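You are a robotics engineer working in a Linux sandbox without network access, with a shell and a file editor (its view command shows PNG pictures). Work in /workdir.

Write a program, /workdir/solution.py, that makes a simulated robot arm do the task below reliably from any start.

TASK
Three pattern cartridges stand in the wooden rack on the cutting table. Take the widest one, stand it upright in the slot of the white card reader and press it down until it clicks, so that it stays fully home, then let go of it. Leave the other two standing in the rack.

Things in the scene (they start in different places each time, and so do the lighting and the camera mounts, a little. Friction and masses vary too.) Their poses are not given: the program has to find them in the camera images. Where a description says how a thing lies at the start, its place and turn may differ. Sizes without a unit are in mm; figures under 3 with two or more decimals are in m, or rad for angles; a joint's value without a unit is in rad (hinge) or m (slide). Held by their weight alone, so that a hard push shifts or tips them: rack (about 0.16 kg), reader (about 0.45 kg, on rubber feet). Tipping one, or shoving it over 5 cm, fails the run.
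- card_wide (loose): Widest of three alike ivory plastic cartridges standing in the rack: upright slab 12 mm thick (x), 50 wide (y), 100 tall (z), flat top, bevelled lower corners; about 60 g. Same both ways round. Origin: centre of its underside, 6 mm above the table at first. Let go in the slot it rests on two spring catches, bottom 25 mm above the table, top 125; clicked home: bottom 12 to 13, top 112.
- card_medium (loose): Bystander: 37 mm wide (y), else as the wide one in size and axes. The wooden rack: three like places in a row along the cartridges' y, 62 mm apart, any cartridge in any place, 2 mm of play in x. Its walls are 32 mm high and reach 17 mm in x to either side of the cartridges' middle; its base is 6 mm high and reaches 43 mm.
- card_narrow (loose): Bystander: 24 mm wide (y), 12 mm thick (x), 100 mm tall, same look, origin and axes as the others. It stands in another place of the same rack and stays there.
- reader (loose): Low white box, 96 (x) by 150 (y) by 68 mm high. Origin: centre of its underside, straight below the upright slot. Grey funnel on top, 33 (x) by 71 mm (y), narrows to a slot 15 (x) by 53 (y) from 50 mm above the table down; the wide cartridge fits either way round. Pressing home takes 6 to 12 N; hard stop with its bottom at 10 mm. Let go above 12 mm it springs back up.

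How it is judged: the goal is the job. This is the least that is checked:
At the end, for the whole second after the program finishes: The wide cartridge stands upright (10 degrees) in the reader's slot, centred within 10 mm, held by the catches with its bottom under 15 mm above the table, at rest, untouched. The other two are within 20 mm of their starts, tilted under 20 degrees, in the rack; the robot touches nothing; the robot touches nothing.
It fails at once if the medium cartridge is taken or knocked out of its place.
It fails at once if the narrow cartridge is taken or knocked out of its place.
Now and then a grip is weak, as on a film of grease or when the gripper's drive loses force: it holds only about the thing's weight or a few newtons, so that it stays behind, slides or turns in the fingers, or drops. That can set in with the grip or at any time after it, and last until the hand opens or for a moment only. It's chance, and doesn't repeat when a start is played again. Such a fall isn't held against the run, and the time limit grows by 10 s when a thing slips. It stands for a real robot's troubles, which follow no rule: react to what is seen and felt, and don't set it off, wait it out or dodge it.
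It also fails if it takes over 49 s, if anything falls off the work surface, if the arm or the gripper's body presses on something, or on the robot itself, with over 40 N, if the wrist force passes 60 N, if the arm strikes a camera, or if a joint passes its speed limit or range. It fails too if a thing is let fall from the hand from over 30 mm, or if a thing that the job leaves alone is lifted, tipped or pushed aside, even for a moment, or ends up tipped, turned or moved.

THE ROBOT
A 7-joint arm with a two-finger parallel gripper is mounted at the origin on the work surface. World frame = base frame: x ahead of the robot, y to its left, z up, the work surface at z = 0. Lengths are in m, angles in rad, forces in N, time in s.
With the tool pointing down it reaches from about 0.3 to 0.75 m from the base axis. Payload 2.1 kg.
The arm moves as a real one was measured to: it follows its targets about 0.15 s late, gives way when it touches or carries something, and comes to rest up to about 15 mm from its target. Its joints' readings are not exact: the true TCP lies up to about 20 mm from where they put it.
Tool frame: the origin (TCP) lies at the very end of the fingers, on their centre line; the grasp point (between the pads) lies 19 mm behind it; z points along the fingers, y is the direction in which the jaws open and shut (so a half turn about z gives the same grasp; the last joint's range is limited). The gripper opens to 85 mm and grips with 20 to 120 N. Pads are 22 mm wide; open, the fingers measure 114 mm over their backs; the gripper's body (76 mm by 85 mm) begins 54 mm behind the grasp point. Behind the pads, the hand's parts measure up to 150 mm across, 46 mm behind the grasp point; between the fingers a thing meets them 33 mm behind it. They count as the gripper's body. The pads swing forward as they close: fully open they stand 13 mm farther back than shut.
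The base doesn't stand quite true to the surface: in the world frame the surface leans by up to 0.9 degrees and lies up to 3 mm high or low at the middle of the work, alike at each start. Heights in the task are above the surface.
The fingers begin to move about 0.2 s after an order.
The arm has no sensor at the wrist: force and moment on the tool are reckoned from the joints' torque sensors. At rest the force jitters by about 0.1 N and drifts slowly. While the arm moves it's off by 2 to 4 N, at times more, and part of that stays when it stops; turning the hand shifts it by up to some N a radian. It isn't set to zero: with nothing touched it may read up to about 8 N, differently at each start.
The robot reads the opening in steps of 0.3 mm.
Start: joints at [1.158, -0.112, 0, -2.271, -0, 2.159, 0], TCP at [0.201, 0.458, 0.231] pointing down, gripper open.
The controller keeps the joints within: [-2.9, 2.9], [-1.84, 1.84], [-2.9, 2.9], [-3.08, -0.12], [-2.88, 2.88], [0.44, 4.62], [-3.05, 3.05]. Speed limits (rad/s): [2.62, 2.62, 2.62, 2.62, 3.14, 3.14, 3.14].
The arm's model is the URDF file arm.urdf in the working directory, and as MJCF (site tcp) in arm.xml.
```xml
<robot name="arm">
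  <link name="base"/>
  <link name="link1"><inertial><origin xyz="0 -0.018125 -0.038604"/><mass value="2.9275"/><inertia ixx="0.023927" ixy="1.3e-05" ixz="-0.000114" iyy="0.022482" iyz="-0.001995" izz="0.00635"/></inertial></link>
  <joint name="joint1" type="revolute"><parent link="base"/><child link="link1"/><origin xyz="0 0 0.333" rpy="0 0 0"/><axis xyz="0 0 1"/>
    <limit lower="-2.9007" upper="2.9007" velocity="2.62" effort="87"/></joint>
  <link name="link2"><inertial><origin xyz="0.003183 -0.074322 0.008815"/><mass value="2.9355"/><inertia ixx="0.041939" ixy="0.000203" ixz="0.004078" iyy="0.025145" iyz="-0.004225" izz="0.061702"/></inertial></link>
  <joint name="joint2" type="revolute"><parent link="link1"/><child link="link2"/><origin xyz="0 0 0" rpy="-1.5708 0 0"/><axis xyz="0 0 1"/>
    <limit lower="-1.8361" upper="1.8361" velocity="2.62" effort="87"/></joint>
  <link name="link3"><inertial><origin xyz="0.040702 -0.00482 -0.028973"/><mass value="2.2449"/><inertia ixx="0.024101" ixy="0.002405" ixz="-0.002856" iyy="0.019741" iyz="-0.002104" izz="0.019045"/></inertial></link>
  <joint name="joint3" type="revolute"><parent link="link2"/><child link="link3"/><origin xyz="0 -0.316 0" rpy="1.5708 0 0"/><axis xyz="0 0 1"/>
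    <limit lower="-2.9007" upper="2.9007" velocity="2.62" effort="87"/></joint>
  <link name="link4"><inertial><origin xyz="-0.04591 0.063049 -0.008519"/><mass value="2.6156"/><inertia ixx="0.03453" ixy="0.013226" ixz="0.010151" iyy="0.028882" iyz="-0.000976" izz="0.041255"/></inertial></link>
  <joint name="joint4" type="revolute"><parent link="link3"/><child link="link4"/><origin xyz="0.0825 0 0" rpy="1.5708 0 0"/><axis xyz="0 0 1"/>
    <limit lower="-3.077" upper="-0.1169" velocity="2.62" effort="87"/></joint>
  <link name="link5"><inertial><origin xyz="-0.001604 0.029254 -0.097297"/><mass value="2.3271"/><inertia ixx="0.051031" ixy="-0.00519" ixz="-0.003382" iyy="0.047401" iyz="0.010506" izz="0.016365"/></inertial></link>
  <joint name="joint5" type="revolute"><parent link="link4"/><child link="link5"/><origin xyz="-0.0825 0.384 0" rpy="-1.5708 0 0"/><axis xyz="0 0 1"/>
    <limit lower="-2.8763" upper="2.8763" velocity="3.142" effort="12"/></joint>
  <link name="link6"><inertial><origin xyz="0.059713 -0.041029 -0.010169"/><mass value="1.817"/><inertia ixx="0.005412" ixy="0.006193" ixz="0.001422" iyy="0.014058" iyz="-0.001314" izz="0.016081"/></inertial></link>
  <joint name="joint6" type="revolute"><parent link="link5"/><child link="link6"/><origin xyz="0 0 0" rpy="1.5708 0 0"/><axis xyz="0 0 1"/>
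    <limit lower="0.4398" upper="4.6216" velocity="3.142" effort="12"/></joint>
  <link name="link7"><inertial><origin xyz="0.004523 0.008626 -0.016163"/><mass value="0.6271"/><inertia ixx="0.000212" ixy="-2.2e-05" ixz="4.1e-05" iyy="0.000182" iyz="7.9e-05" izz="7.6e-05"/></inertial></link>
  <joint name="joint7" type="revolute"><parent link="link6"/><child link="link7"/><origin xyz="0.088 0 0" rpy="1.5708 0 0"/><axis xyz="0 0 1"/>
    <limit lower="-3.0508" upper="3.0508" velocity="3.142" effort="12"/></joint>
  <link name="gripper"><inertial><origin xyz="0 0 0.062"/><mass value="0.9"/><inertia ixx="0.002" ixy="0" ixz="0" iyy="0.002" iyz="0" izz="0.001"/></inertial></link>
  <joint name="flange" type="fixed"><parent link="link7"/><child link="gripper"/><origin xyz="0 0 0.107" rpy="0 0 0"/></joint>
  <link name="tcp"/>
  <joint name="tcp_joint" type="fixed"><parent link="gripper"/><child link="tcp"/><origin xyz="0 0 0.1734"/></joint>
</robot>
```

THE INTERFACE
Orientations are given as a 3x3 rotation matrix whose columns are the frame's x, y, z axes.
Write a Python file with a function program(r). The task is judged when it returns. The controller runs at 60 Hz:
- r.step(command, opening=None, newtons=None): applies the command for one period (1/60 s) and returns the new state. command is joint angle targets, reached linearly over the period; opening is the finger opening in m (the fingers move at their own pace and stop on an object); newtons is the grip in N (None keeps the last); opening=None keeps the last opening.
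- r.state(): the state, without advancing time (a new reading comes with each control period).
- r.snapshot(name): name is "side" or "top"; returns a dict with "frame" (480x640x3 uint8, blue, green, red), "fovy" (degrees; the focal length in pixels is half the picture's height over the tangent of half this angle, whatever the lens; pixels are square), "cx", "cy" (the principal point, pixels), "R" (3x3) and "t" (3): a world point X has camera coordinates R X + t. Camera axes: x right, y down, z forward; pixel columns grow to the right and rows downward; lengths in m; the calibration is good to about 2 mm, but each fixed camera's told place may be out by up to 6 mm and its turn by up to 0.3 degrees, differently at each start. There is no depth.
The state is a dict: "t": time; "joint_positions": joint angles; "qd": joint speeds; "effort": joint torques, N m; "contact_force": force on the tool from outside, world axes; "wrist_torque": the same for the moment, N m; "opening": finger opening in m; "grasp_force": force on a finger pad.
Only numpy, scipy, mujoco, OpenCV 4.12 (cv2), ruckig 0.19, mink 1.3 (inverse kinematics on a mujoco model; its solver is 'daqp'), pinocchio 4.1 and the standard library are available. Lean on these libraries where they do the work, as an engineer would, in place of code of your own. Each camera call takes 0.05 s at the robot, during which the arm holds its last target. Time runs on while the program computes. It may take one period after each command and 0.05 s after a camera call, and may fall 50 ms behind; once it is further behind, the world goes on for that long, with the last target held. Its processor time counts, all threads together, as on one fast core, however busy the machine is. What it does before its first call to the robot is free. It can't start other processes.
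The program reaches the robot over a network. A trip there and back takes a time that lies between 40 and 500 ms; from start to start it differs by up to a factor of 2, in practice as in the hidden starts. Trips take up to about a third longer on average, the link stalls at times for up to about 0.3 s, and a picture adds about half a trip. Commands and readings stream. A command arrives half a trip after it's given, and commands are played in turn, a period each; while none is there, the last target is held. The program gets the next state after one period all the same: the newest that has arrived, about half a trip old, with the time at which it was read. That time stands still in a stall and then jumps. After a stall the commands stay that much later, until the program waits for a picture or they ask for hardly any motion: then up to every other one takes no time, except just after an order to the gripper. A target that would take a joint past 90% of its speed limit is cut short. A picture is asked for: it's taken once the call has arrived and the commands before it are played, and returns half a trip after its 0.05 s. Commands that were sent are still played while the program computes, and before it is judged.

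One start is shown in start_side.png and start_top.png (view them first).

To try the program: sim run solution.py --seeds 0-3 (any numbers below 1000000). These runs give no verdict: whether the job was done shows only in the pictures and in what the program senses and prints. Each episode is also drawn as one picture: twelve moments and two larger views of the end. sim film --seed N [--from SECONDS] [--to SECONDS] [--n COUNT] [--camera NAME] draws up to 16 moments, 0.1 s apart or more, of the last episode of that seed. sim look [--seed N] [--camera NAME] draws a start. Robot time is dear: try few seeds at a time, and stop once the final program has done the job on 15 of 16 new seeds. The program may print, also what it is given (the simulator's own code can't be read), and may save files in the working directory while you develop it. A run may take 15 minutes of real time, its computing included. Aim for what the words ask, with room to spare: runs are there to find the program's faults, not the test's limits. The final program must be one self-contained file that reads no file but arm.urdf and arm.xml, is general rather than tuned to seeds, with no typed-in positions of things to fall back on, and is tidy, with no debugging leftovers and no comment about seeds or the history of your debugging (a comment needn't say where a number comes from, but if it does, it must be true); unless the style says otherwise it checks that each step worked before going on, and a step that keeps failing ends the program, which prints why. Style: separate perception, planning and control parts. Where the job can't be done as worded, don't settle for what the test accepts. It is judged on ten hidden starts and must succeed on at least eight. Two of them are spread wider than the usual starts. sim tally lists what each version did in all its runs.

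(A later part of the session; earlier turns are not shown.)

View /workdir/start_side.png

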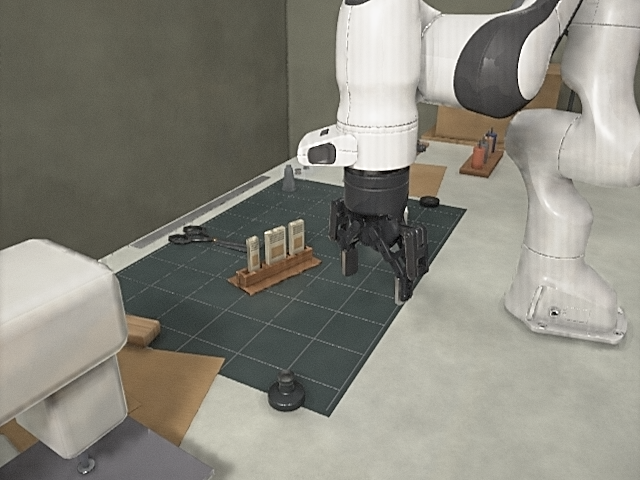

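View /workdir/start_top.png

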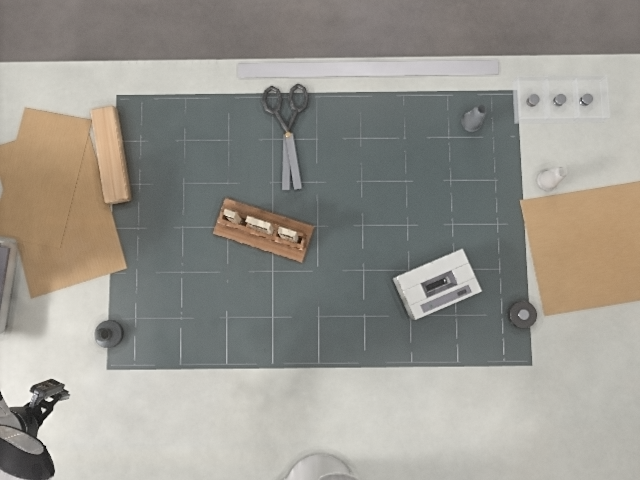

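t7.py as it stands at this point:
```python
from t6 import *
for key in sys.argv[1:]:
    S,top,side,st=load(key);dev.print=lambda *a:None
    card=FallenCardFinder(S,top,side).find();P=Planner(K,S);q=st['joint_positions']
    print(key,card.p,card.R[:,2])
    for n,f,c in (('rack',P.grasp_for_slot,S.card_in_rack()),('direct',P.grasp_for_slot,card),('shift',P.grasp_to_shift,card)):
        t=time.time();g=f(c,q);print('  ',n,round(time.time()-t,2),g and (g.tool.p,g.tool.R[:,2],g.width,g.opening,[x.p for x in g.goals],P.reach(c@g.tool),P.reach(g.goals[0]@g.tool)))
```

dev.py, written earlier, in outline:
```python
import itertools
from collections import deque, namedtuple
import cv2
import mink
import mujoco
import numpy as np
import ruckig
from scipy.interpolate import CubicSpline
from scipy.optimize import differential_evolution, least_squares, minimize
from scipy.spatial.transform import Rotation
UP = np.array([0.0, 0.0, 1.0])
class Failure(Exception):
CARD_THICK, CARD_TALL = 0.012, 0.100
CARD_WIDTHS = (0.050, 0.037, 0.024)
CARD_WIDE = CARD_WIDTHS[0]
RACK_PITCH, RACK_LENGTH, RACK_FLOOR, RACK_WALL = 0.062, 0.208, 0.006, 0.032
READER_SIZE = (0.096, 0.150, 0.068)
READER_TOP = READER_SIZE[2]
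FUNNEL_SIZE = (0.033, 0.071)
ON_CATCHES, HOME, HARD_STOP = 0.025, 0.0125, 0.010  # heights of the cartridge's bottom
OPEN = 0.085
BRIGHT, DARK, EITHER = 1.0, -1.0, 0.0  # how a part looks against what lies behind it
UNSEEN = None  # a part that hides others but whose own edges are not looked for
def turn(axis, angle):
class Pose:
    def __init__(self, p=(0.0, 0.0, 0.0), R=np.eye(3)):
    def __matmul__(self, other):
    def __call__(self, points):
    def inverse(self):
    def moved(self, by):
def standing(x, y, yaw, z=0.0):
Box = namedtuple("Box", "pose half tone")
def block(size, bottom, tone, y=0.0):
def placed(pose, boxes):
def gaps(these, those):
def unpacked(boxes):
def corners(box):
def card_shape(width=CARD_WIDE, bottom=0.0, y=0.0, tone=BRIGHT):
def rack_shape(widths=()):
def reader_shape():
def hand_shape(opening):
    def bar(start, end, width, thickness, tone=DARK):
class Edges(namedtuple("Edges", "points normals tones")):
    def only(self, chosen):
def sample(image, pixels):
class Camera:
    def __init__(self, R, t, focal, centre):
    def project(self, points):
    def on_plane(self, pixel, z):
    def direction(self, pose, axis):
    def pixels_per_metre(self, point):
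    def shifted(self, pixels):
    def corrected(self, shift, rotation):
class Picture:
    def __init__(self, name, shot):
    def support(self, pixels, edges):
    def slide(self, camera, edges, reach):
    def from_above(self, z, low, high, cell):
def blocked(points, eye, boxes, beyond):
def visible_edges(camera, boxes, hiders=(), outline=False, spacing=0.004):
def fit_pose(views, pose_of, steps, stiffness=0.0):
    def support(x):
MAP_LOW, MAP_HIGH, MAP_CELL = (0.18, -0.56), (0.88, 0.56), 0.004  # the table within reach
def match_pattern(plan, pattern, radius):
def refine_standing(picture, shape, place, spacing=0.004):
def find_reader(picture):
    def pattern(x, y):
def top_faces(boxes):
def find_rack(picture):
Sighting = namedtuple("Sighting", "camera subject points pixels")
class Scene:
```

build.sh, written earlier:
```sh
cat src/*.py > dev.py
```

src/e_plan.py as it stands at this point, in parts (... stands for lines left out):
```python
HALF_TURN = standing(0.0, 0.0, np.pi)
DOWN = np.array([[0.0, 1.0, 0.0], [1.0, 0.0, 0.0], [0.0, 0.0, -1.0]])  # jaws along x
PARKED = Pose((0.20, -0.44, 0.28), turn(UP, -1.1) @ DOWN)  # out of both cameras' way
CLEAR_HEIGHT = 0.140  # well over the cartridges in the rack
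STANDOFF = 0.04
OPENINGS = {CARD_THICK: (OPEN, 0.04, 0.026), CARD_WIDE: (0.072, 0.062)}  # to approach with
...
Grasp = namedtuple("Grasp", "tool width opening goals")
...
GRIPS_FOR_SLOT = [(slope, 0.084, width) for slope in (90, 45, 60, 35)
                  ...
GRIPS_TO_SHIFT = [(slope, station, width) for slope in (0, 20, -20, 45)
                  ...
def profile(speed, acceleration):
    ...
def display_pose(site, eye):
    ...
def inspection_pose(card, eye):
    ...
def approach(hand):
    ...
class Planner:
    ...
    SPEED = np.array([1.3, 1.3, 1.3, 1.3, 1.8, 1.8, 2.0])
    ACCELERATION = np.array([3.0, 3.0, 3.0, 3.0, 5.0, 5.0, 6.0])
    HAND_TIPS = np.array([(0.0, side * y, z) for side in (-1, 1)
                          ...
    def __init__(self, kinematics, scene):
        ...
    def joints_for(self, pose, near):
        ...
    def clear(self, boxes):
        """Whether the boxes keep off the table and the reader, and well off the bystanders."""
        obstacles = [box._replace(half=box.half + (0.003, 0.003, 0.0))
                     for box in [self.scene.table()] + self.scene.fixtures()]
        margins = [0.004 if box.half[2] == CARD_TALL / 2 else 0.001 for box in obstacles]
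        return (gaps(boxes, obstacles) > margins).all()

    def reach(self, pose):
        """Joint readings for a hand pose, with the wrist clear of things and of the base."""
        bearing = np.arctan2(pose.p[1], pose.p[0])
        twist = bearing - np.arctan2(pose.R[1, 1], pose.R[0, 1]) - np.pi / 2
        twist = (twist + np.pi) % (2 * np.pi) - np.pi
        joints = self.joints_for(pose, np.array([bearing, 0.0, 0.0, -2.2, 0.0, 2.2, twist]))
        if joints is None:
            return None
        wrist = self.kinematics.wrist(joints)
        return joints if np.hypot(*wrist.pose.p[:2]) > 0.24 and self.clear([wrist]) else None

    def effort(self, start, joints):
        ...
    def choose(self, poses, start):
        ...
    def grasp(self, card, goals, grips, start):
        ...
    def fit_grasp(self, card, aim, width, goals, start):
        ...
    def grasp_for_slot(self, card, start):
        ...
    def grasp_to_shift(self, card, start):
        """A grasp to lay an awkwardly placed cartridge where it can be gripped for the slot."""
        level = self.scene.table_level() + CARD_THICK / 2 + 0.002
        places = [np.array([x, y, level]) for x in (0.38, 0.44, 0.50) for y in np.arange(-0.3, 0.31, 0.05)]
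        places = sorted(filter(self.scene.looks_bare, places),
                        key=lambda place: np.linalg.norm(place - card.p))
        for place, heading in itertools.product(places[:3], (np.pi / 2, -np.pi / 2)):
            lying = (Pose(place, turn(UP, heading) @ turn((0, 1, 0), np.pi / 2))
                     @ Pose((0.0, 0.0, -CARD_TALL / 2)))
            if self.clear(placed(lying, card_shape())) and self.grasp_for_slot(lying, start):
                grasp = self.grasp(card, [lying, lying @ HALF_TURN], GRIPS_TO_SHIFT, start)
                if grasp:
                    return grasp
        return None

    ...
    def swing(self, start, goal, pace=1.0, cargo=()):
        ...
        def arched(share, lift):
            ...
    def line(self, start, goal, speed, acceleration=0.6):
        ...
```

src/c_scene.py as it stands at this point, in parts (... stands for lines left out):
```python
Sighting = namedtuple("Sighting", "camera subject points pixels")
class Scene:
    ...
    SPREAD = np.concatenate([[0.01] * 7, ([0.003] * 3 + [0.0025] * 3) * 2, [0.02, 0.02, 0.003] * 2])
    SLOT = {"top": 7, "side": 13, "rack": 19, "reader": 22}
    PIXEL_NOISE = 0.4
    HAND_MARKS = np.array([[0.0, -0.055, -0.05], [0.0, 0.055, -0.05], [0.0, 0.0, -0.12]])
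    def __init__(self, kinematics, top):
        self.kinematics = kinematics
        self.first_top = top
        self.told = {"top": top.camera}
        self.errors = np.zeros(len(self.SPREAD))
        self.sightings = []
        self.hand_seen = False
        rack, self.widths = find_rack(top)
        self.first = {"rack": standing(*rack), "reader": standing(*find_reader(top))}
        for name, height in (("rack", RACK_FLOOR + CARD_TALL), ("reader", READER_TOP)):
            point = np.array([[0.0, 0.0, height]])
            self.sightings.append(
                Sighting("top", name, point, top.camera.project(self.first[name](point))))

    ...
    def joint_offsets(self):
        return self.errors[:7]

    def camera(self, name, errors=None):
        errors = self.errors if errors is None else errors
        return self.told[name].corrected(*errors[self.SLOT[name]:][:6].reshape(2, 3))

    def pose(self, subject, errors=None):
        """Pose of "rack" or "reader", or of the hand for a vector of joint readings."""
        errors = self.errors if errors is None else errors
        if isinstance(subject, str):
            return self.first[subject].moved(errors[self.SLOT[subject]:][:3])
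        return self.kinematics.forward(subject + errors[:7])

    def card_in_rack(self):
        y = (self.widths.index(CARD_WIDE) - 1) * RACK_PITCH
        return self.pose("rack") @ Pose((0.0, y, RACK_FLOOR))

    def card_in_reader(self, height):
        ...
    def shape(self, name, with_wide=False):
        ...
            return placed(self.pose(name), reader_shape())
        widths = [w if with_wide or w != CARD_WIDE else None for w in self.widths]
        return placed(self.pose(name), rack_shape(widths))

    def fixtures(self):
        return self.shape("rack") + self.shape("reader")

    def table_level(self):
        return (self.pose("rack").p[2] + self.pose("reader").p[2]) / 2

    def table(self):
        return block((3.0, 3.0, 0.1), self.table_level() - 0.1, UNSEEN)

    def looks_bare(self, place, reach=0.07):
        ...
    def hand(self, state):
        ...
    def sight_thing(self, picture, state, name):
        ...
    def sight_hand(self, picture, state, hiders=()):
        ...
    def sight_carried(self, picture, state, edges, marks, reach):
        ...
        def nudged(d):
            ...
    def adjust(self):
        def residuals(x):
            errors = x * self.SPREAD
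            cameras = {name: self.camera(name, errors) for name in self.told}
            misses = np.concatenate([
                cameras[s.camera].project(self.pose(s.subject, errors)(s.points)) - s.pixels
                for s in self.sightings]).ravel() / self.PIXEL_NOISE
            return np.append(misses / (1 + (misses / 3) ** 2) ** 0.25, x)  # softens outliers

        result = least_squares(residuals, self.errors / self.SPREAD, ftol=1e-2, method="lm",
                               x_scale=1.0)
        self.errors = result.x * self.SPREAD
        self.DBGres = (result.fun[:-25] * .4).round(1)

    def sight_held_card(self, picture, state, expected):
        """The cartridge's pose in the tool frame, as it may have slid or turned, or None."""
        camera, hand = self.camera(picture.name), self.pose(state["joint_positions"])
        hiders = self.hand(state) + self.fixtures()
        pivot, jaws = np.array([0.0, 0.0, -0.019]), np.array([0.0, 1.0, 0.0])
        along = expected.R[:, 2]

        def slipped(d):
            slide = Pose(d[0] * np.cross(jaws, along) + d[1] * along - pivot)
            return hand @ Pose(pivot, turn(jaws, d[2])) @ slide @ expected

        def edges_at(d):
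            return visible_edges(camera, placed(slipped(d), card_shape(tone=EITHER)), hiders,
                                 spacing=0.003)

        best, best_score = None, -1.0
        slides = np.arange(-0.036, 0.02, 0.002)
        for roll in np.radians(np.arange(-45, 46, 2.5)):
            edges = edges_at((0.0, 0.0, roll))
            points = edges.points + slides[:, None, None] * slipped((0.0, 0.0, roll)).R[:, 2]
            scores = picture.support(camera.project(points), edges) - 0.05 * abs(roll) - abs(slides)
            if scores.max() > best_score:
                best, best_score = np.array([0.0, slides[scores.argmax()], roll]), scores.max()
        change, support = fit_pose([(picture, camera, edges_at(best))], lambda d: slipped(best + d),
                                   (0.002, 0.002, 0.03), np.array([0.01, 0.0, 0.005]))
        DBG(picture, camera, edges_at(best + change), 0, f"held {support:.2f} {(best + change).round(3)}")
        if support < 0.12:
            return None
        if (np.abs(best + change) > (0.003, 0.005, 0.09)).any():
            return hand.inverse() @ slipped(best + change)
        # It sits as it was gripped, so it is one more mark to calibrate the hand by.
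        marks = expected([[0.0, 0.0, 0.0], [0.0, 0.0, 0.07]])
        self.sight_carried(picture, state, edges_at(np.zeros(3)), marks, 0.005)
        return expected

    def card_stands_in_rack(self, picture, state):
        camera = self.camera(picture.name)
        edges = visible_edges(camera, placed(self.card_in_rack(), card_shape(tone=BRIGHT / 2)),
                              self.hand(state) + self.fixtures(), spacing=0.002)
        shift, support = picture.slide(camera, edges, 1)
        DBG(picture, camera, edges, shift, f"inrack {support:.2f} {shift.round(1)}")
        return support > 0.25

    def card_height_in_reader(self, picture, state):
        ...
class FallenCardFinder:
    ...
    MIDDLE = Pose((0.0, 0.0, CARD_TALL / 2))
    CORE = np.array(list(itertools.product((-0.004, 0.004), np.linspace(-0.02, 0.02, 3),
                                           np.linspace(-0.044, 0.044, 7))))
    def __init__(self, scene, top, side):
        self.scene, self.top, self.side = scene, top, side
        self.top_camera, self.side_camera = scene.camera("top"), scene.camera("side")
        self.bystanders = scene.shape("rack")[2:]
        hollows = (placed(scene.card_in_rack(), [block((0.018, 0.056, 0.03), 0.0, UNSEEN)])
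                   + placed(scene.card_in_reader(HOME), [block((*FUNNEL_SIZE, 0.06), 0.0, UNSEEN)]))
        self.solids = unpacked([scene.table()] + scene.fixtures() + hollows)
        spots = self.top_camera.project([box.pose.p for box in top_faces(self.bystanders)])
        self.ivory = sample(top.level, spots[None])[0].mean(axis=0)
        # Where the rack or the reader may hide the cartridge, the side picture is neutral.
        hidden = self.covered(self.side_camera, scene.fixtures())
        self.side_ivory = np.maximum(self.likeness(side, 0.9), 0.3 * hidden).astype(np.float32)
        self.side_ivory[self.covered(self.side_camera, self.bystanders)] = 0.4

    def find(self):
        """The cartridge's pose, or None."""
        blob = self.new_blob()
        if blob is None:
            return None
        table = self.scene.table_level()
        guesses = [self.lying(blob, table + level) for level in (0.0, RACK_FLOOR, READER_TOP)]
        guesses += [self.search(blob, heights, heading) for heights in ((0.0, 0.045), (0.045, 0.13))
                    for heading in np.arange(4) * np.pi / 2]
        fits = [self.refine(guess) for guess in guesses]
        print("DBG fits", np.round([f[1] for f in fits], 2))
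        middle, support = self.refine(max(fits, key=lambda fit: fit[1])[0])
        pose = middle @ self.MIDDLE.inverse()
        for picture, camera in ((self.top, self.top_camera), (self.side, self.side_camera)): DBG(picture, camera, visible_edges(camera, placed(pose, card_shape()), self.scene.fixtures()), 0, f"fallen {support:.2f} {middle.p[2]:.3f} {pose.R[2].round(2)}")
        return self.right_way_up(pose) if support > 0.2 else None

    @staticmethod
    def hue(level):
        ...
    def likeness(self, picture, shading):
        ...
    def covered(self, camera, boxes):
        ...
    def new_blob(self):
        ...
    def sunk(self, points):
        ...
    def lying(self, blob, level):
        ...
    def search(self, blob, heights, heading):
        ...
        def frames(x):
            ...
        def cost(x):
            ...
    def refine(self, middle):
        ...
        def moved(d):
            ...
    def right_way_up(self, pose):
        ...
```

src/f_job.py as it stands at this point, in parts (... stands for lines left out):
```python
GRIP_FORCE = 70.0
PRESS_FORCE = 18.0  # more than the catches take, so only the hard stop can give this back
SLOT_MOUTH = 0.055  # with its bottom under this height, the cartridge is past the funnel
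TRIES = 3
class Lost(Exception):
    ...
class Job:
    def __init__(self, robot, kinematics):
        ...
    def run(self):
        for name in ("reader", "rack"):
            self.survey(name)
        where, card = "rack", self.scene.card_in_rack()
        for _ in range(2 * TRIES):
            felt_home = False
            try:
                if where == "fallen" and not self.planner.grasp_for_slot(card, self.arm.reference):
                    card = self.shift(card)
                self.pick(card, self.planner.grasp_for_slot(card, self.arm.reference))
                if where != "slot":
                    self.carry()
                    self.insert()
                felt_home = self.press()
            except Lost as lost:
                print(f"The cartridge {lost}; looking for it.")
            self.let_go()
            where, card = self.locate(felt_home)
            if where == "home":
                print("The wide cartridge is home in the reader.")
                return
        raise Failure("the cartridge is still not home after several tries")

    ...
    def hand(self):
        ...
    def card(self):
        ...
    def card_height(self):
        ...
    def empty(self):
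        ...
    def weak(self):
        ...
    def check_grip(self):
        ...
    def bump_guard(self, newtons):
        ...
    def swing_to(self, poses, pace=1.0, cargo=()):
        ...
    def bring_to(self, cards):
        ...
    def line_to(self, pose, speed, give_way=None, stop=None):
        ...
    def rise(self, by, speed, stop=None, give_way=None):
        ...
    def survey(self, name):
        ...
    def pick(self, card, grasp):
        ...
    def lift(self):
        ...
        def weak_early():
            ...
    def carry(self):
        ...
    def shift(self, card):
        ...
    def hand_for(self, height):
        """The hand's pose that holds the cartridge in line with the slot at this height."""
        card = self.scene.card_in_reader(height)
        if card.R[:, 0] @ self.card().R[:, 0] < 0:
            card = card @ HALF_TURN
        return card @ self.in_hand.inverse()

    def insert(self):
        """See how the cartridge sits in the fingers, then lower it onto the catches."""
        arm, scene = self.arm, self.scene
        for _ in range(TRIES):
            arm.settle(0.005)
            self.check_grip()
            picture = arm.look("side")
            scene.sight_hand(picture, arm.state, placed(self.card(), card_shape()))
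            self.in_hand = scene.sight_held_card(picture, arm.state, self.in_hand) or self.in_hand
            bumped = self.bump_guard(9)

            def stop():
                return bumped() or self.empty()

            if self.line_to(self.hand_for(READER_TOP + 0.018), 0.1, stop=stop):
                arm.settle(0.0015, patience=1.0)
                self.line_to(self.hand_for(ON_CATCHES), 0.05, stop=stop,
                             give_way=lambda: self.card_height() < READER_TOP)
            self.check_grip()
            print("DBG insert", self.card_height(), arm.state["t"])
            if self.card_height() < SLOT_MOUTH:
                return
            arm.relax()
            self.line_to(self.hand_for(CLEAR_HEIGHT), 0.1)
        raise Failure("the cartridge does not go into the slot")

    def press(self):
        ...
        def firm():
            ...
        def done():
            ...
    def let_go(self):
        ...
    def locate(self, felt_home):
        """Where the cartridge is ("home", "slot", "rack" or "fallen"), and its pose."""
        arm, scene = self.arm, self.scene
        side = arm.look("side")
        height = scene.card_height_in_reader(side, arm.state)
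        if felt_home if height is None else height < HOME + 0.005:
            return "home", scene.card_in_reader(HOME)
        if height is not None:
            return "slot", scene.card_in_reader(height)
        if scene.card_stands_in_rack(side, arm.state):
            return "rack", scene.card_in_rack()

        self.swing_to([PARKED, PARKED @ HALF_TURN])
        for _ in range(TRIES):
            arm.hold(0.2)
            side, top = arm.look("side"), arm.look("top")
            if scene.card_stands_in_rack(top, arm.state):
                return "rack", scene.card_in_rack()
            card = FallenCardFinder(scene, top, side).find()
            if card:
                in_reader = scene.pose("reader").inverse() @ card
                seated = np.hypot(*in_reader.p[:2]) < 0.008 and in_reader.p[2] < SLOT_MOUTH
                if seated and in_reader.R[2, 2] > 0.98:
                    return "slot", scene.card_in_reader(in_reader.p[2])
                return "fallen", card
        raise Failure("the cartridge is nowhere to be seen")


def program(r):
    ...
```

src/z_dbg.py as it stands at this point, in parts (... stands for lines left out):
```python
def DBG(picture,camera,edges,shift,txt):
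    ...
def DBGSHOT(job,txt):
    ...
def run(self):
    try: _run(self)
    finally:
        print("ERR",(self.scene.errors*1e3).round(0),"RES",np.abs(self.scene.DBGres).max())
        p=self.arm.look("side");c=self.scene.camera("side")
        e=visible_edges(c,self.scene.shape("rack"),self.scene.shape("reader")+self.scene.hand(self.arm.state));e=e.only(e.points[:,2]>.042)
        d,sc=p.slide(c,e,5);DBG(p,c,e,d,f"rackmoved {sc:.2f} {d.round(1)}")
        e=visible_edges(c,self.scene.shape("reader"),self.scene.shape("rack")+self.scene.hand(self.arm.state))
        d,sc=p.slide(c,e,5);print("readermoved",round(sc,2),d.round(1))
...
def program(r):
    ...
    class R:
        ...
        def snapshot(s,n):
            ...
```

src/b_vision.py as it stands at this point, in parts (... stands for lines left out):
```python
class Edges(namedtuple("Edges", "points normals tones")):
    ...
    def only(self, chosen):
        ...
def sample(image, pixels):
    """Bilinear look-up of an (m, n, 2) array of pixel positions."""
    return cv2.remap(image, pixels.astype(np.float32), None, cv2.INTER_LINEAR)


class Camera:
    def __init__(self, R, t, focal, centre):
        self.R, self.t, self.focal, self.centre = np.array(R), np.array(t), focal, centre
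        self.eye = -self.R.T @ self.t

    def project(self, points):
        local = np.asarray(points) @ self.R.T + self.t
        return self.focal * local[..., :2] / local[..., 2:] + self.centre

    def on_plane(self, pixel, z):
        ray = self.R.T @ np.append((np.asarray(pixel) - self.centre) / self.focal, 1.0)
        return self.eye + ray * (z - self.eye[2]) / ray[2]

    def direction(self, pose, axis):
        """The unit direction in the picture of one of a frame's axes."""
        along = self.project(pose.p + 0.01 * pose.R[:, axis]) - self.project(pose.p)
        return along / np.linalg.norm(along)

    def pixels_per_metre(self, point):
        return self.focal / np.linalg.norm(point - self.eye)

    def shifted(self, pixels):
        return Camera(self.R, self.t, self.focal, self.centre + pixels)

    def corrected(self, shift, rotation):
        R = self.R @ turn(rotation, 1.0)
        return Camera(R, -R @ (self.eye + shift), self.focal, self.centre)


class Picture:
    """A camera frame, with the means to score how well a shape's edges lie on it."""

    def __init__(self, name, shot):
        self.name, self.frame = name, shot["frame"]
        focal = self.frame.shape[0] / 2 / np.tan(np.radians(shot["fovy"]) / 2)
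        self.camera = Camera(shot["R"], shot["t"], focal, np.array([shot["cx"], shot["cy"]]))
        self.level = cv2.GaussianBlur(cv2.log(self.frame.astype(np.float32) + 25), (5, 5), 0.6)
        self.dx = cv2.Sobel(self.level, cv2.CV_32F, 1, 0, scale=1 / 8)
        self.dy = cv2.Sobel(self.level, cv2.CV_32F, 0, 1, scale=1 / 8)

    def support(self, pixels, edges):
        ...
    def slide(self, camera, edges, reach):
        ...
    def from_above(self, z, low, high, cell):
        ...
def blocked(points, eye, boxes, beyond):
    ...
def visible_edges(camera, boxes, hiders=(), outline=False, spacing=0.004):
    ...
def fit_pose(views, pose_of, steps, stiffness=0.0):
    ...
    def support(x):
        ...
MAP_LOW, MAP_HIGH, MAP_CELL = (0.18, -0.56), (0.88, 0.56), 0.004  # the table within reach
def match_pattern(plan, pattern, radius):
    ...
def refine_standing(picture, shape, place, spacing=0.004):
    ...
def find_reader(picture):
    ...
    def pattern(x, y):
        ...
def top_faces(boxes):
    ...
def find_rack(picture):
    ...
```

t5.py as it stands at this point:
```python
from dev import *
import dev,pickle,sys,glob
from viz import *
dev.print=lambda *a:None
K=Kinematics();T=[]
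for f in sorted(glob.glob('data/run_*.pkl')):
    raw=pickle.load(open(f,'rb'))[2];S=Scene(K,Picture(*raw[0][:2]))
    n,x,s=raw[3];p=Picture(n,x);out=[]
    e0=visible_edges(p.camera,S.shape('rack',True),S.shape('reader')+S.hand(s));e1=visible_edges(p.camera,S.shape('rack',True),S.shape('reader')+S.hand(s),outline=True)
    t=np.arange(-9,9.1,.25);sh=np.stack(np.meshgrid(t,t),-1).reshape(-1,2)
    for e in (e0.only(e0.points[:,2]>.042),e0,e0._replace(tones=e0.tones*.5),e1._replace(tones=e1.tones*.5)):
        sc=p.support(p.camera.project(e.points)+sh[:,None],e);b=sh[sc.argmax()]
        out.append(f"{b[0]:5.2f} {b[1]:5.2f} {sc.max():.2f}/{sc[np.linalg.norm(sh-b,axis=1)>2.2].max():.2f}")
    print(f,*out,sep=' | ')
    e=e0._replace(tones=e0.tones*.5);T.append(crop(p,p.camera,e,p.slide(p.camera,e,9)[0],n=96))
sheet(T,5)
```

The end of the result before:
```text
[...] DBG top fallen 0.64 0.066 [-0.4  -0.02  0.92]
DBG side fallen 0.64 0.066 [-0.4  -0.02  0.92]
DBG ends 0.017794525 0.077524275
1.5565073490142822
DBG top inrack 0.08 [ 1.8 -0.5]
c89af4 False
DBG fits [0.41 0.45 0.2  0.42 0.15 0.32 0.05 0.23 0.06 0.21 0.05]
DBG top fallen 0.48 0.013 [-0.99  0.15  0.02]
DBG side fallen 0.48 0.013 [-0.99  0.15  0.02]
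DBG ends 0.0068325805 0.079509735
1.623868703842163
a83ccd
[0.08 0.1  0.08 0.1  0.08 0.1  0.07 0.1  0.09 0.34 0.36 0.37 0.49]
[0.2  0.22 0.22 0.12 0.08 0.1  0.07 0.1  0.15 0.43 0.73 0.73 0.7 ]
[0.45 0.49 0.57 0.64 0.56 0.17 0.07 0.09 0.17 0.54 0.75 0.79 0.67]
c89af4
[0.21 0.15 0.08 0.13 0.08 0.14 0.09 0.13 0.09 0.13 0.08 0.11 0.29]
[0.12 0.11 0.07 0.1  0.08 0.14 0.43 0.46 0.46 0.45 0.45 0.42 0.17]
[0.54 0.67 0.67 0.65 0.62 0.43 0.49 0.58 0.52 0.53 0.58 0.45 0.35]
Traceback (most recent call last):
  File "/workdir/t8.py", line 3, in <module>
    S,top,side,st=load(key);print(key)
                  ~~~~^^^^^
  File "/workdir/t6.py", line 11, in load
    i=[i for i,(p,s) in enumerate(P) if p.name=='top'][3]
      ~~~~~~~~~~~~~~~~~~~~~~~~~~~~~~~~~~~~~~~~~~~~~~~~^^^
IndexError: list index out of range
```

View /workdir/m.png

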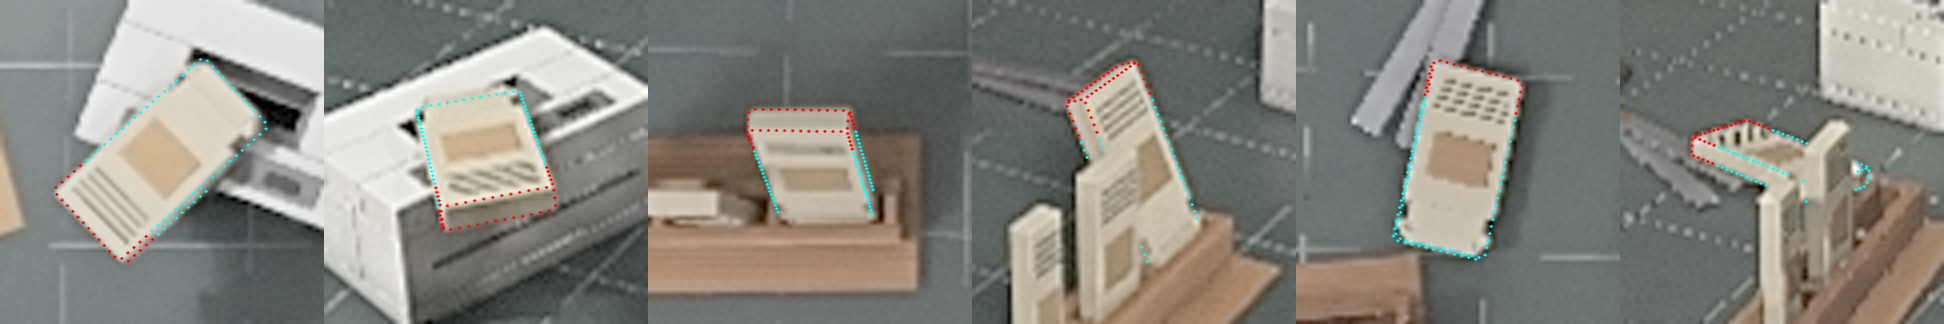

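```bash
cd /workdir; python - <<'E'
s=open('src/e_plan.py').read()
a=s.index("        obstacles = [box._replace");b=s.index("    def reach(")
s=s[:a]+'''        sturdy = [self.scene.table()] + self.scene.shape("reader") + self.scene.shape("rack")[:2]
        obstacles = [box._replace(half=box.half + (0.003, 0.003, 0.0))
                     for box in sturdy + self.scene.bystanders()]
        return (gaps(boxes, obstacles) > [0.001] * len(sturdy) + [0.004] * 2).all()

'''+s[b:]
s=s.replace("places[:3]","places[:5]")
open('src/e_plan.py','w').write(s)
s=open('src/c_scene.py').read()
s=s.replace('''    def table_level(self):''','''    def bystanders(self):
        return self.shape("rack")[2:]

    def table_level(self):''').replace('self.bystanders = scene.shape("rack")[2:]','self.bystanders = scene.bystanders()')
s=s.replace("if support > 0.2 else None\n\n    @static","if support > 0.28 else None\n\n    @static")
s=s.replace('''        errors = self.errors if errors is None else errors
        if isinstance(subject, str):
            return self.first[subject].moved(errors[self.SLOT[subject]:][:3])
        return self.kinematics.forward(subject + errors[:7])
''','''        if isinstance(subject, str):
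            return self.as_sighted(subject, self.errors) @ self.nudges[subject]
        return self.as_sighted(subject, self.errors)

    def as_sighted(self, subject, errors):
        if isinstance(subject, str):
            return self.first[subject].moved(errors[self.SLOT[subject]:][:3])
        return self.kinematics.forward(subject + errors[:7])
''').replace("def pose(self, subject, errors=None):","def pose(self, subject):").replace("self.pose(s.subject, errors)","self.as_sighted(s.subject, errors)")
s=s.replace('''        for name, height in (("rack"''','''        self.nudges = {"rack": Pose(), "reader": Pose()}  # how each has moved since
        for name, height in (("rack"''')
s=s.replace('''    def card_stands_in_rack(''','''    def follow_nudges(self, top):
        """Note how far the rack and the reader have moved since the first top picture."""
        others = [w if w != CARD_WIDE else None for w in self.widths]
        for name, shape in (("rack", top_faces(rack_shape(others)[2:])), ("reader", reader_shape())):
            first = self.first[name]
            place = np.array([*first.p[:2], np.arctan2(first.R[1, 0], first.R[0, 0])])
            before, usual = refine_standing(self.first_top, shape, place, spacing=0.002)
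            now, support = refine_standing(top, shape, place, spacing=0.002)
            print("DBG nudge", name, (now - before).round(4), round(support, 2), round(usual, 2))
            if support < 0.5 * usual:
                raise Failure(f"the {name} is no longer as it stood")
            self.nudges[name] = standing(*before).inverse() @ standing(*now)

    def card_stands_in_rack(''')
s=s.replace('''    def sight_held_card(self, picture, state, expected):
        """The cartridge's pose in the tool frame, as it may have slid or turned, or None."""''','''    def sight_held_card(self, picture, state, expected, sure):
        """The cartridge's pose in the tool frame, as it may have slid or turned, or None.

        `sure` says that `expected` was exact when the fingers closed.
        """''').replace("        if (np.abs(best + change) > (0.003, 0.005, 0.09)).any():","        if not sure or (np.abs(best + change) > (0.003, 0.005, 0.09)).any():")
s=s.replace("(0.002, 0.002, 0.03), np.array([0.01, 0.0, 0.005]))","(0.002, 0.002, 0.03), np.array([0.01, 0.0, 0.005]) * sure)")
open('src/c_scene.py','w').write(s)
s=open('src/f_job.py').read()
s=s.replace("self.insert()\n",'self.insert(sure=where == "rack")\n').replace("def insert(self):","def insert(self, sure):")
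s=s.replace("            self.in_hand = scene.sight_held_card(picture, arm.state, self.in_hand) or self.in_hand\n","            seen = scene.sight_held_card(picture, arm.state, self.in_hand, sure)\n            self.in_hand = seen or self.in_hand\n")
s=s.replace('''            if scene.card_stands_in_rack(top''','''            scene.follow_nudges(top)
            if scene.card_stands_in_rack(top''')
open('src/f_job.py','w').write(s)
s=open('src/z_dbg.py').read()
s=s.replace('e=e.only(e.points[:,2]>.042)','e=e._replace(tones=e.tones/2)')
open('src/z_dbg.py','w').write(s)
E
sh build.sh; python t7.py a83ccd babca7 c89af4 | sed 's/array//g' | grep -v rack | cut -c1-150;  (cat dev.py hook_drop.py; echo "DROPRANGE=(40,135)") > devdrop.py; sim run devdrop.py --seeds 6,8,10,11 | grep -v "settle\|DBG r\|hand\|ERR"
```

```text
a83ccd [0.533 0.29  0.067] [-0.683  0.728  0.049]
   direct 0.04 (([0.007, 0.   , 0.077]), ([ 0.707,  0.   , -0.707]), 0.05, 0.072, [([0.53 , 0.287, 0.01 ]), ([0.53 , 0.287, 0.01 ])], ([ 0.879,  0.533
   shift 0.19 (([0.004, 0.   , 0.05 ]), ([1., 0., 0.]), 0.05, 0.072, [([0.5  , 0.05 , 0.007])], ([ 0.563,  0.429, -0.007, -1.995,  0.05 ,  2.411, -1.8
babca7 [0.469 0.174 0.02 ] [0.395 0.019 0.918]
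   direct 0.03 (([ 0.   , -0.   ,  0.069]), ([ 0., -0., -1.]), 0.012, 0.085, [([ 0.479, -0.12 ,  0.013]), ([ 0.479, -0.12 ,  0.013])], ([ 0.29 ,  0.46
   shift 4.01 None
c89af4 [0.558 0.024 0.012] [ 0.982 -0.186  0.017]
   direct 0.06 None
   shift 0.13 (([0.005, 0.   , 0.05 ]), ([1., 0., 0.]), 0.05, 0.072, [([ 0.44, -0.1 ,  0.01])], ([-0.004,  0.539, -0.005, -2.018,  0.254,  2.61 , -0.0
seed 6: stopped at 44.53 s: the program stopped with an error, or used up its computing time (44.53 s, 1.44 s of it while the program computed)
  peaks (forces smoothed over 0.04 s; joint_speed as a share of its limit): {'wrist_N': 12.96, 'joint_speed': 0.67}
  printed:
    Traceback (most recent call last):
      File "/workdir/devdrop.py", line 1413, in program
        key="%06x"%(zlib.crc32(DBGRAW[0][1]["t"].tobytes())&0xffff)[2:]+"%02x"%(int(r.state()["t"]*60)%256);print("KEY",key,r.state()["t"])
                   ~~~~~~~~~~~~~~~~~~~~~~~~~~~~~~~~~~~~~~~~~~~~~~~~^^^^
    TypeError: 'int' object is not subscriptable
    DBG side reader 0.52 [-1.3 -1.4]
    DBG side rack 0.37 [-1.6  1.7]
    DBG grasp [ 0.    -0.     0.069] [ 0. -0. -1.] 0.012 0.085 2 6.75
    DROP after 65
    The cartridge slipped from the fingers; looking for it.
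    DBG side inslot 0.07 h=0.036 far=0.06
    DBG side inrack -0.01 [1.8 1.1]
    DBG nudge rack [-0.0003  0.0001 -0.0002] 0.48 0.45
    DBG nudge reader [-0.      0.      0.0017] 0.68 0.67
    DBG top inrack 0.13 [-2.   1.2]
    DBG fits [0.2  0.19 0.02 0.17 0.19 0.18 0.18 0.53 0.24 0.24 0.16]
    DBG top fallen 0.57 0.069 [-0.41 -0.21  0.89]
    DBG side fallen 0.57 0.069 [-0.41 -0.21  0.89]
    DBG ends 0.015745778 0.04611878
    DBG grasp [ 0.    -0.     0.069] [ 0. -0. -1.] 0.012 0.085 2 20.3667
    DBG side held 0.16 [-0.001 -0.    -0.286]
    DBG insert 0.05929216775269514 34.6417
    DBG side held 0.33 [ 0.008 -0.     0.295]
    DBG insert 0.03543890664954508 39.8917
    DBG pressed [-0.00122103 -0.001065    0.00901925] 9.599999999999998 True 41.3583
    DBG side inslot 0.39 h=0.011 far=0.29
    The wide cartridge is home in the reader.
    DBG side rackmoved 0.36 [0.4 0.1]
    readermoved 0.43 [-0.6  0.1]
seed 8: stopped at 49.00 s: out of time (49.0 s, 1.43 s of it while the program computed)
  peaks (forces smoothed over 0.04 s; joint_speed as a share of its limit): {'wrist_N': 16.8, 'joint_speed': 0.66}
  printed:
    DBG side reader 0.52 [ 1.8 -1.4]
    DBG side rack 0.34 [1.1 1. ]
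    DBG grasp [ 0.    -0.     0.069] [ 0. -0. -1.] 0.012 0.085 2 5.975
    DROP after 100
    The cartridge slipped from the fingers; looking for it.
    DBG side inslot 0.07 h=0.054 far=0.07
    DBG side inrack -0.05 [ 0.8 -1.4]
    DBG nudge rack [ 0.0006 -0.0003 -0.0043] 0.55 0.57
    DBG nudge reader [-0.     -0.0001  0.0003] 0.57 0.63
    DBG top inrack 0.09 [ 1.  -0.1]
    DBG fits [0.53 0.53 0.2  0.39 0.1  0.37 0.38 0.2  0.09 0.23 0.22]
    DBG top fallen 0.54 0.010 [-1.    0.03 -0.04]
    DBG side fallen 0.54 0.010 [-1.    0.03 -0.04]
    DBG ends 0.0066313 0.041693307
    DBG grasp [0.005 0.    0.05 ] [1. 0. 0.] 0.05 0.072 1 19.1833
    DBG grasp [-0.001  0.     0.085] [ 0.71  0.   -0.71] 0.05 0.072 1 35.7833
    DBG side held 0.32 [-0.001 -0.006 -0.01 ]
seed 10: stopped at 49.00 s: out of time (49.0 s, 1.49 s of it while the program computed)
  peaks (forces smoothed over 0.04 s; joint_speed as a share of its limit): {'wrist_N': 12.46, 'joint_speed': 0.64}
  printed:
    DBG side reader 0.45 [-1.2  1.2]
    DBG side rack 0.38 [0.6 2.3]
    DBG grasp [ 0.    -0.     0.069] [ 0. -0. -1.] 0.012 0.085 2 7.225
    DROP after 107
    The cartridge slipped from the fingers; looking for it.
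    DBG side inslot 0.14 h=0.027 far=0.13
    DBG side inrack 0.02 [-1.1  2. ]
    DBG nudge rack [0.0016 0.0001 0.022 ] 0.57 0.58
    DBG nudge reader [ 0.     -0.     -0.0001] 0.64 0.64
    DBG top inrack 0.15 [2. 2.]
    DBG fits [0.56 0.57 0.27 0.56 0.14 0.57 0.08 0.25 0.04 0.28 0.  ]
    DBG top fallen 0.56 0.007 [-1.   -0.03  0.06]
    DBG side fallen 0.56 0.007 [-1.   -0.03  0.06]
    DBG ends 0.037346084 0.0044779847
    DBG grasp [0.005 0.    0.05 ] [1. 0. 0.] 0.05 0.072 1 20.6583
    DBG grasp [-0.001  0.     0.085] [ 0.71  0.   -0.71] 0.05 0.072 2 37.1583
seed 11: stopped at 38.75 s: the program stopped with an error, or used up its computing time (38.75 s, 0.44 s of it while the program computed)
  peaks (forces smoothed over 0.04 s; joint_speed as a share of its limit): {'wrist_N': 20.29, 'joint_speed': 0.54}
  printed:
    Traceback (most recent call last):
      File "/workdir/devdrop.py", line 1413, in program
        key="%06x"%(zlib.crc32(DBGRAW[0][1]["t"].tobytes())&0xffff)[2:]+"%02x"%(int(r.state()["t"]*60)%256);print("KEY",key,r.state()["t"])
                   ~~~~~~~~~~~~~~~~~~~~~~~~~~~~~~~~~~~~~~~~~~~~~~~~^^^^
    TypeError: 'int' object is not subscriptable
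    DBG side reader 0.45 [-3.7 -2.1]
    DBG side rack 0.41 [-0.4  2.1]
    DBG grasp [ 0.    -0.     0.069] [ 0. -0. -1.] 0.012 0.085 2 7.3417
    DROP after 61
    The cartridge slipped from the fingers; looking for it.
    DBG side inslot 0.07 h=0.051 far=0.02
    DBG side inrack 0.54 [-0.5  0.1]
    DBG grasp [ 0.    -0.     0.069] [ 0. -0. -1.] 0.012 0.085 2 19.0667
    DBG side held 0.39 [-0.001  0.003 -0.006]
    DBG insert 0.028027602949512235 33.65
    DBG pressed [-0.00193563 -0.00091932  0.01008947] 12.999999999999986 True 35.5333
    DBG side inslot 0.33 h=0.010 far=0.19
    The wide cartridge is home in the reader.
    DBG side rackmoved 0.44 [-1.   0.2]
    readermoved 0.39 [0.4 0. ]
seed 6 drawn, picture: /workdir/pics/film_21_6.png
seed 8 drawn, picture: /workdir/pics/film_21_8.png
seed 10 drawn, picture: /workdir/pics/film_21_10.png
seed 11 drawn, picture: /workdir/pics/film_21_11.png
4 run
```

View /workdir/pics/film_21_8.png

```bash
cd /workdir; sim film --seed 6 --from 24 --to 36 --n 12
```

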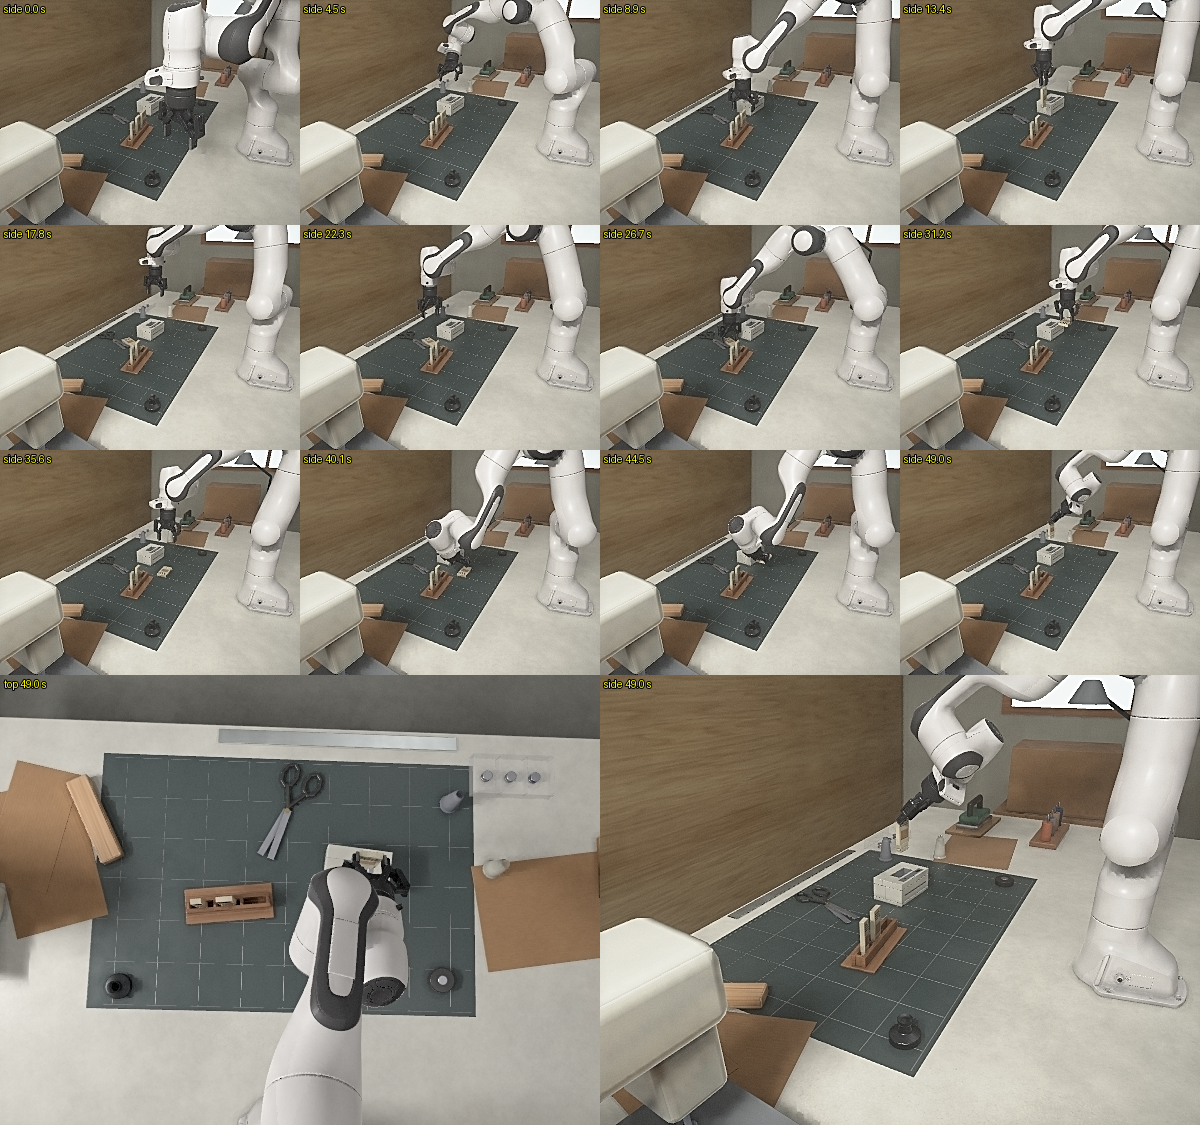

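```text
picture: /workdir/pics/part_0_6.png
```

View /workdir/pics/part_0_6.png

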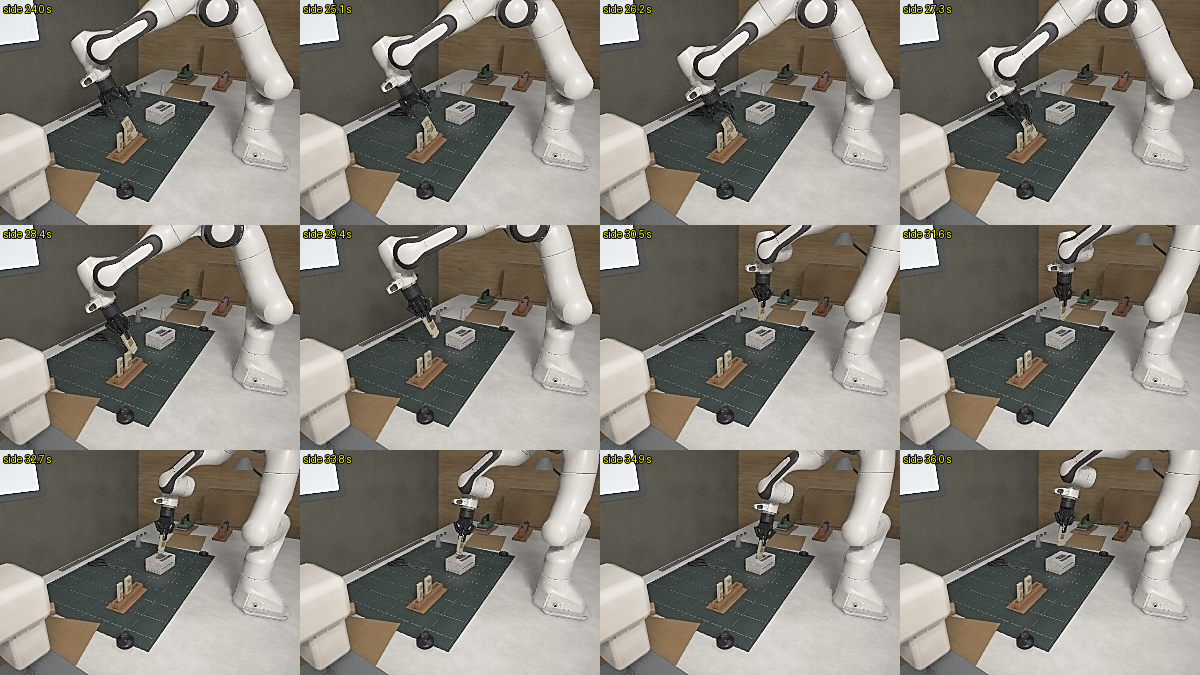

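```bash
cd /workdir; python - <<'E'
s=open('src/z_dbg.py').read()
s=s.replace('"%06x"%(zlib.crc32(DBGRAW[0][1]["t"].tobytes())&0xffff)[2:]+','"%04x"%(zlib.crc32(DBGRAW[0][1]["t"].tobytes())&0xffff)+')
open('src/z_dbg.py','w').write(s)
s=open('src/b_vision.py').read()
s=s.replace('''        self.dx = cv2.Sobel(self.level, cv2.CV_32F, 1, 0, scale=1 / 8)
        self.dy = cv2.Sobel(self.level, cv2.CV_32F, 0, 1, scale=1 / 8)
''','''        vivid = cv2.transform(self.level, self.VIVID * np.eye(3) + (1 - self.VIVID) / 3)
        self.dx = cv2.Sobel(vivid, cv2.CV_32F, 1, 0, scale=1 / 8)
        self.dy = cv2.Sobel(vivid, cv2.CV_32F, 0, 1, scale=1 / 8)
''').replace('''edges lie on it."""
''','''edges lie on it."""

    VIVID = 3.0  # weight of hue against brightness: ivory on white differs in little else
''')
open('src/b_vision.py','w').write(s)
E
sh build.sh; cat > t9.py <<'E'
from dev import *
import dev,pickle,sys,glob
K=Kinematics()
for f in sorted(glob.glob('data/run_*.pkl')):
  raw=pickle.load(open(f,'rb'))[2]
  for V in (1,2.5,4):
    Picture.VIVID=V;out=[]
    def pr(*a):
        if a[1] in('side','top'): w=a[2].split();out.append(w[0][:4]+' '+w[1]+('' if w[0]!='held' else ''.join(a[2].split(maxsplit=2)[2:])))
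        elif a[0]=='DBG rack': out.append(f'{a[4]}/{a[5]}')
    dev.print=lambda *a:pr(*a) if len(a)>1 and isinstance(a[1],str) or a[0]=='DBG rack' and out.append(f'{a[4]}/{a[5]}') else None
    P=[(Picture(n,x),s) for n,x,s in raw];S=Scene(K,P[0][0])
    for i,n in ((1,'reader'),(3,'rack')):
        S.sight_thing(*P[i],n);S.sight_hand(*P[i]);S.sight_hand(*P[i+1])
    S.sight_hand(*P[5],S.fixtures())
    H=[x for x in P if .008<x[1]['opening']<.014 and S.pose(x[1]['joint_positions']).p[2]>.17]
    if H:
        p,s=H[-1];g=Pose((0,0,.069),DOWN).inverse();S.sight_hand(p,s,placed(S.pose(s['joint_positions'])@g,card_shape()));S.sight_held_card(p,s,g,True)
        S.card_height_in_reader(*P[-1])
    print(f[9:15],V,*out,'res %.2f'%np.sqrt((S.DBGres**2).mean()))
E
python t9.py
```

```text
1961d3 1 0.48/0.21 read 0.56 hand 0.48 hand 0.40 rack 0.38 hand 0.41 hand 0.41 hand 0.44 hand 0.50 held 0.40[ 0.    -0.001 -0.016] hand 0.41 insl 0.47 res 0.20
1961d3 2.5 0.47/0.2 read 0.55 hand 0.48 hand 0.40 rack 0.40 hand 0.40 hand 0.40 hand 0.44 hand 0.51 held 0.40[ 0.    -0.    -0.015] hand 0.41 insl 0.47 res 0.21
1961d3 4 0.45/0.2 read 0.55 hand 0.48 hand 0.40 rack 0.42 hand 0.40 hand 0.40 hand 0.43 hand 0.51 held 0.40[ 0.    -0.    -0.011] hand 0.41 insl 0.46 res 0.21
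616340 1 0.5/0.25 read 0.53 hand 0.41 hand 0.43 rack 0.43 hand 0.43 hand 0.42 hand 0.36 hand 0.45 held 0.47[-0.     0.003  0.107] insl 0.42 res 0.16
616340 2.5 0.48/0.24 read 0.53 hand 0.40 hand 0.42 rack 0.45 hand 0.43 hand 0.41 hand 0.36 hand 0.45 held 0.45[-0.001  0.001 -0.002] hand 0.47 insl 0.43 res 0.17
616340 4 0.48/0.23 read 0.53 hand 0.41 hand 0.42 rack 0.47 hand 0.43 hand 0.41 hand 0.36 hand 0.45 held 0.47[0.    0.003 0.111] insl 0.43 res 0.13
75db1e 1 0.5/0.33 read 0.60 hand 0.41 hand 0.35 rack 0.41 hand 0.39 hand 0.42 hand 0.47 hand 0.32 held 0.47[ 0.002  0.002 -0.035] hand 0.47 insl 0.43 res 0.34
75db1e 2.5 0.5/0.33 read 0.60 hand 0.41 hand 0.35 rack 0.43 hand 0.38 hand 0.41 hand 0.47 hand 0.33 held 0.47[ 0.002  0.002 -0.04 ] hand 0.47 insl 0.43 res 0.33
75db1e 4 0.5/0.34 read 0.60 hand 0.41 hand 0.35 rack 0.44 hand 0.38 hand 0.40 hand 0.46 hand 0.34 held 0.47[ 0.002  0.002 -0.037] hand 0.48 insl 0.44 res 0.28
7c337b 1 0.56/0.35 read 0.53 hand 0.31 hand 0.39 rack 0.45 hand 0.35 hand 0.31 hand 0.47 hand 0.24 held 0.35[ 0.     0.002 -0.044] hand 0.36 insl 0.40 res 0.31
7c337b 2.5 0.55/0.34 read 0.53 hand 0.31 hand 0.39 rack 0.45 hand 0.35 hand 0.31 hand 0.46 hand 0.24 held 0.37[ 0.     0.002 -0.042] hand 0.37 insl 0.40 res 0.32
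7c337b 4 0.54/0.33 read 0.53 hand 0.32 hand 0.39 rack 0.46 hand 0.36 hand 0.31 hand 0.46 hand 0.25 held 0.38[ 0.     0.002 -0.043] hand 0.38 insl 0.40 res 0.32
a65ec8 1 0.5/0.21 read 0.42 hand 0.43 hand 0.25 rack 0.45 hand 0.30 hand 0.42 hand 0.32 hand 0.43 held 0.42[-0.     0.004 -0.012] hand 0.42 insl 0.31 res 0.34
a65ec8 2.5 0.49/0.21 read 0.42 hand 0.42 hand 0.25 rack 0.46 hand 0.30 hand 0.41 hand 0.32 hand 0.43 held 0.42[-0.     0.004 -0.01 ] hand 0.43 insl 0.32 res 0.34
a65ec8 4 0.48/0.2 read 0.42 hand 0.42 hand 0.25 rack 0.47 hand 0.30 hand 0.41 hand 0.33 hand 0.43 held 0.43[-0.     0.004 -0.011] hand 0.43 insl 0.34 res 0.34
a83ccd 1 0.26/0.15 read 0.60 hand 0.40 hand 0.42 rack 0.28 hand 0.46 hand 0.22 hand 0.54 res 0.18
a83ccd 2.5 0.26/0.13 read 0.60 hand 0.40 hand 0.42 rack 0.32 hand 0.45 hand 0.23 hand 0.53 res 0.18
a83ccd 4 0.25/0.12 read 0.61 hand 0.40 hand 0.41 rack 0.35 hand 0.45 hand 0.24 hand 0.53 res 0.16
babca7 1 0.49/0.23 read 0.52 hand 0.41 hand 0.24 rack 0.37 hand 0.27 hand 0.36 hand 0.26 res 0.24
babca7 2.5 0.48/0.22 read 0.52 hand 0.40 hand 0.25 rack 0.37 hand 0.28 hand 0.36 hand 0.27 res 0.23
babca7 4 0.48/0.23 read 0.52 hand 0.40 hand 0.25 rack 0.39 hand 0.28 hand 0.36 hand 0.28 res 0.20
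c89af4 1 0.53/0.26 read 0.52 hand 0.34 hand 0.19 rack 0.34 hand 0.27 hand 0.37 hand 0.38 res 0.24
c89af4 2.5 0.52/0.26 read 0.52 hand 0.35 hand 0.19 rack 0.36 hand 0.28 hand 0.37 hand 0.39 res 0.24
c89af4 4 0.52/0.25 read 0.52 hand 0.36 hand 0.20 rack 0.37 hand 0.28 hand 0.37 hand 0.39 res 0.23
cf43b4 1 0.35/0.17 read 0.57 hand 0.35 hand 0.42 rack 0.32 hand 0.42 hand 0.24 hand 0.53 res 0.19
cf43b4 2.5 0.35/0.18 read 0.57 hand 0.36 hand 0.42 rack 0.33 hand 0.42 hand 0.24 hand 0.53 res 0.20
cf43b4 4 0.36/0.19 read 0.57 hand 0.36 hand 0.42 rack 0.35 hand 0.41 hand 0.25 hand 0.52 res 0.20
d6cb9e 1 0.43/0.21 read 0.55 hand 0.43 hand 0.44 rack 0.40 hand 0.43 hand 0.23 hand 0.53 hand 0.41 held 0.43[ 0.001 -0.001 -0.04 ] hand 0.43 insl 0.50 res 0.31
d6cb9e 2.5 0.42/0.21 read 0.55 hand 0.43 hand 0.44 rack 0.41 hand 0.43 hand 0.24 hand 0.52 hand 0.41 held 0.43[ 0.    -0.001 -0.043] hand 0.44 insl 0.50 res 0.30
d6cb9e 4 0.42/0.21 read 0.55 hand 0.43 hand 0.44 rack 0.42 hand 0.42 hand 0.24 hand 0.51 hand 0.42 held 0.43[ 0.    -0.001 -0.041] hand 0.44 insl 0.50 res 0.30
```

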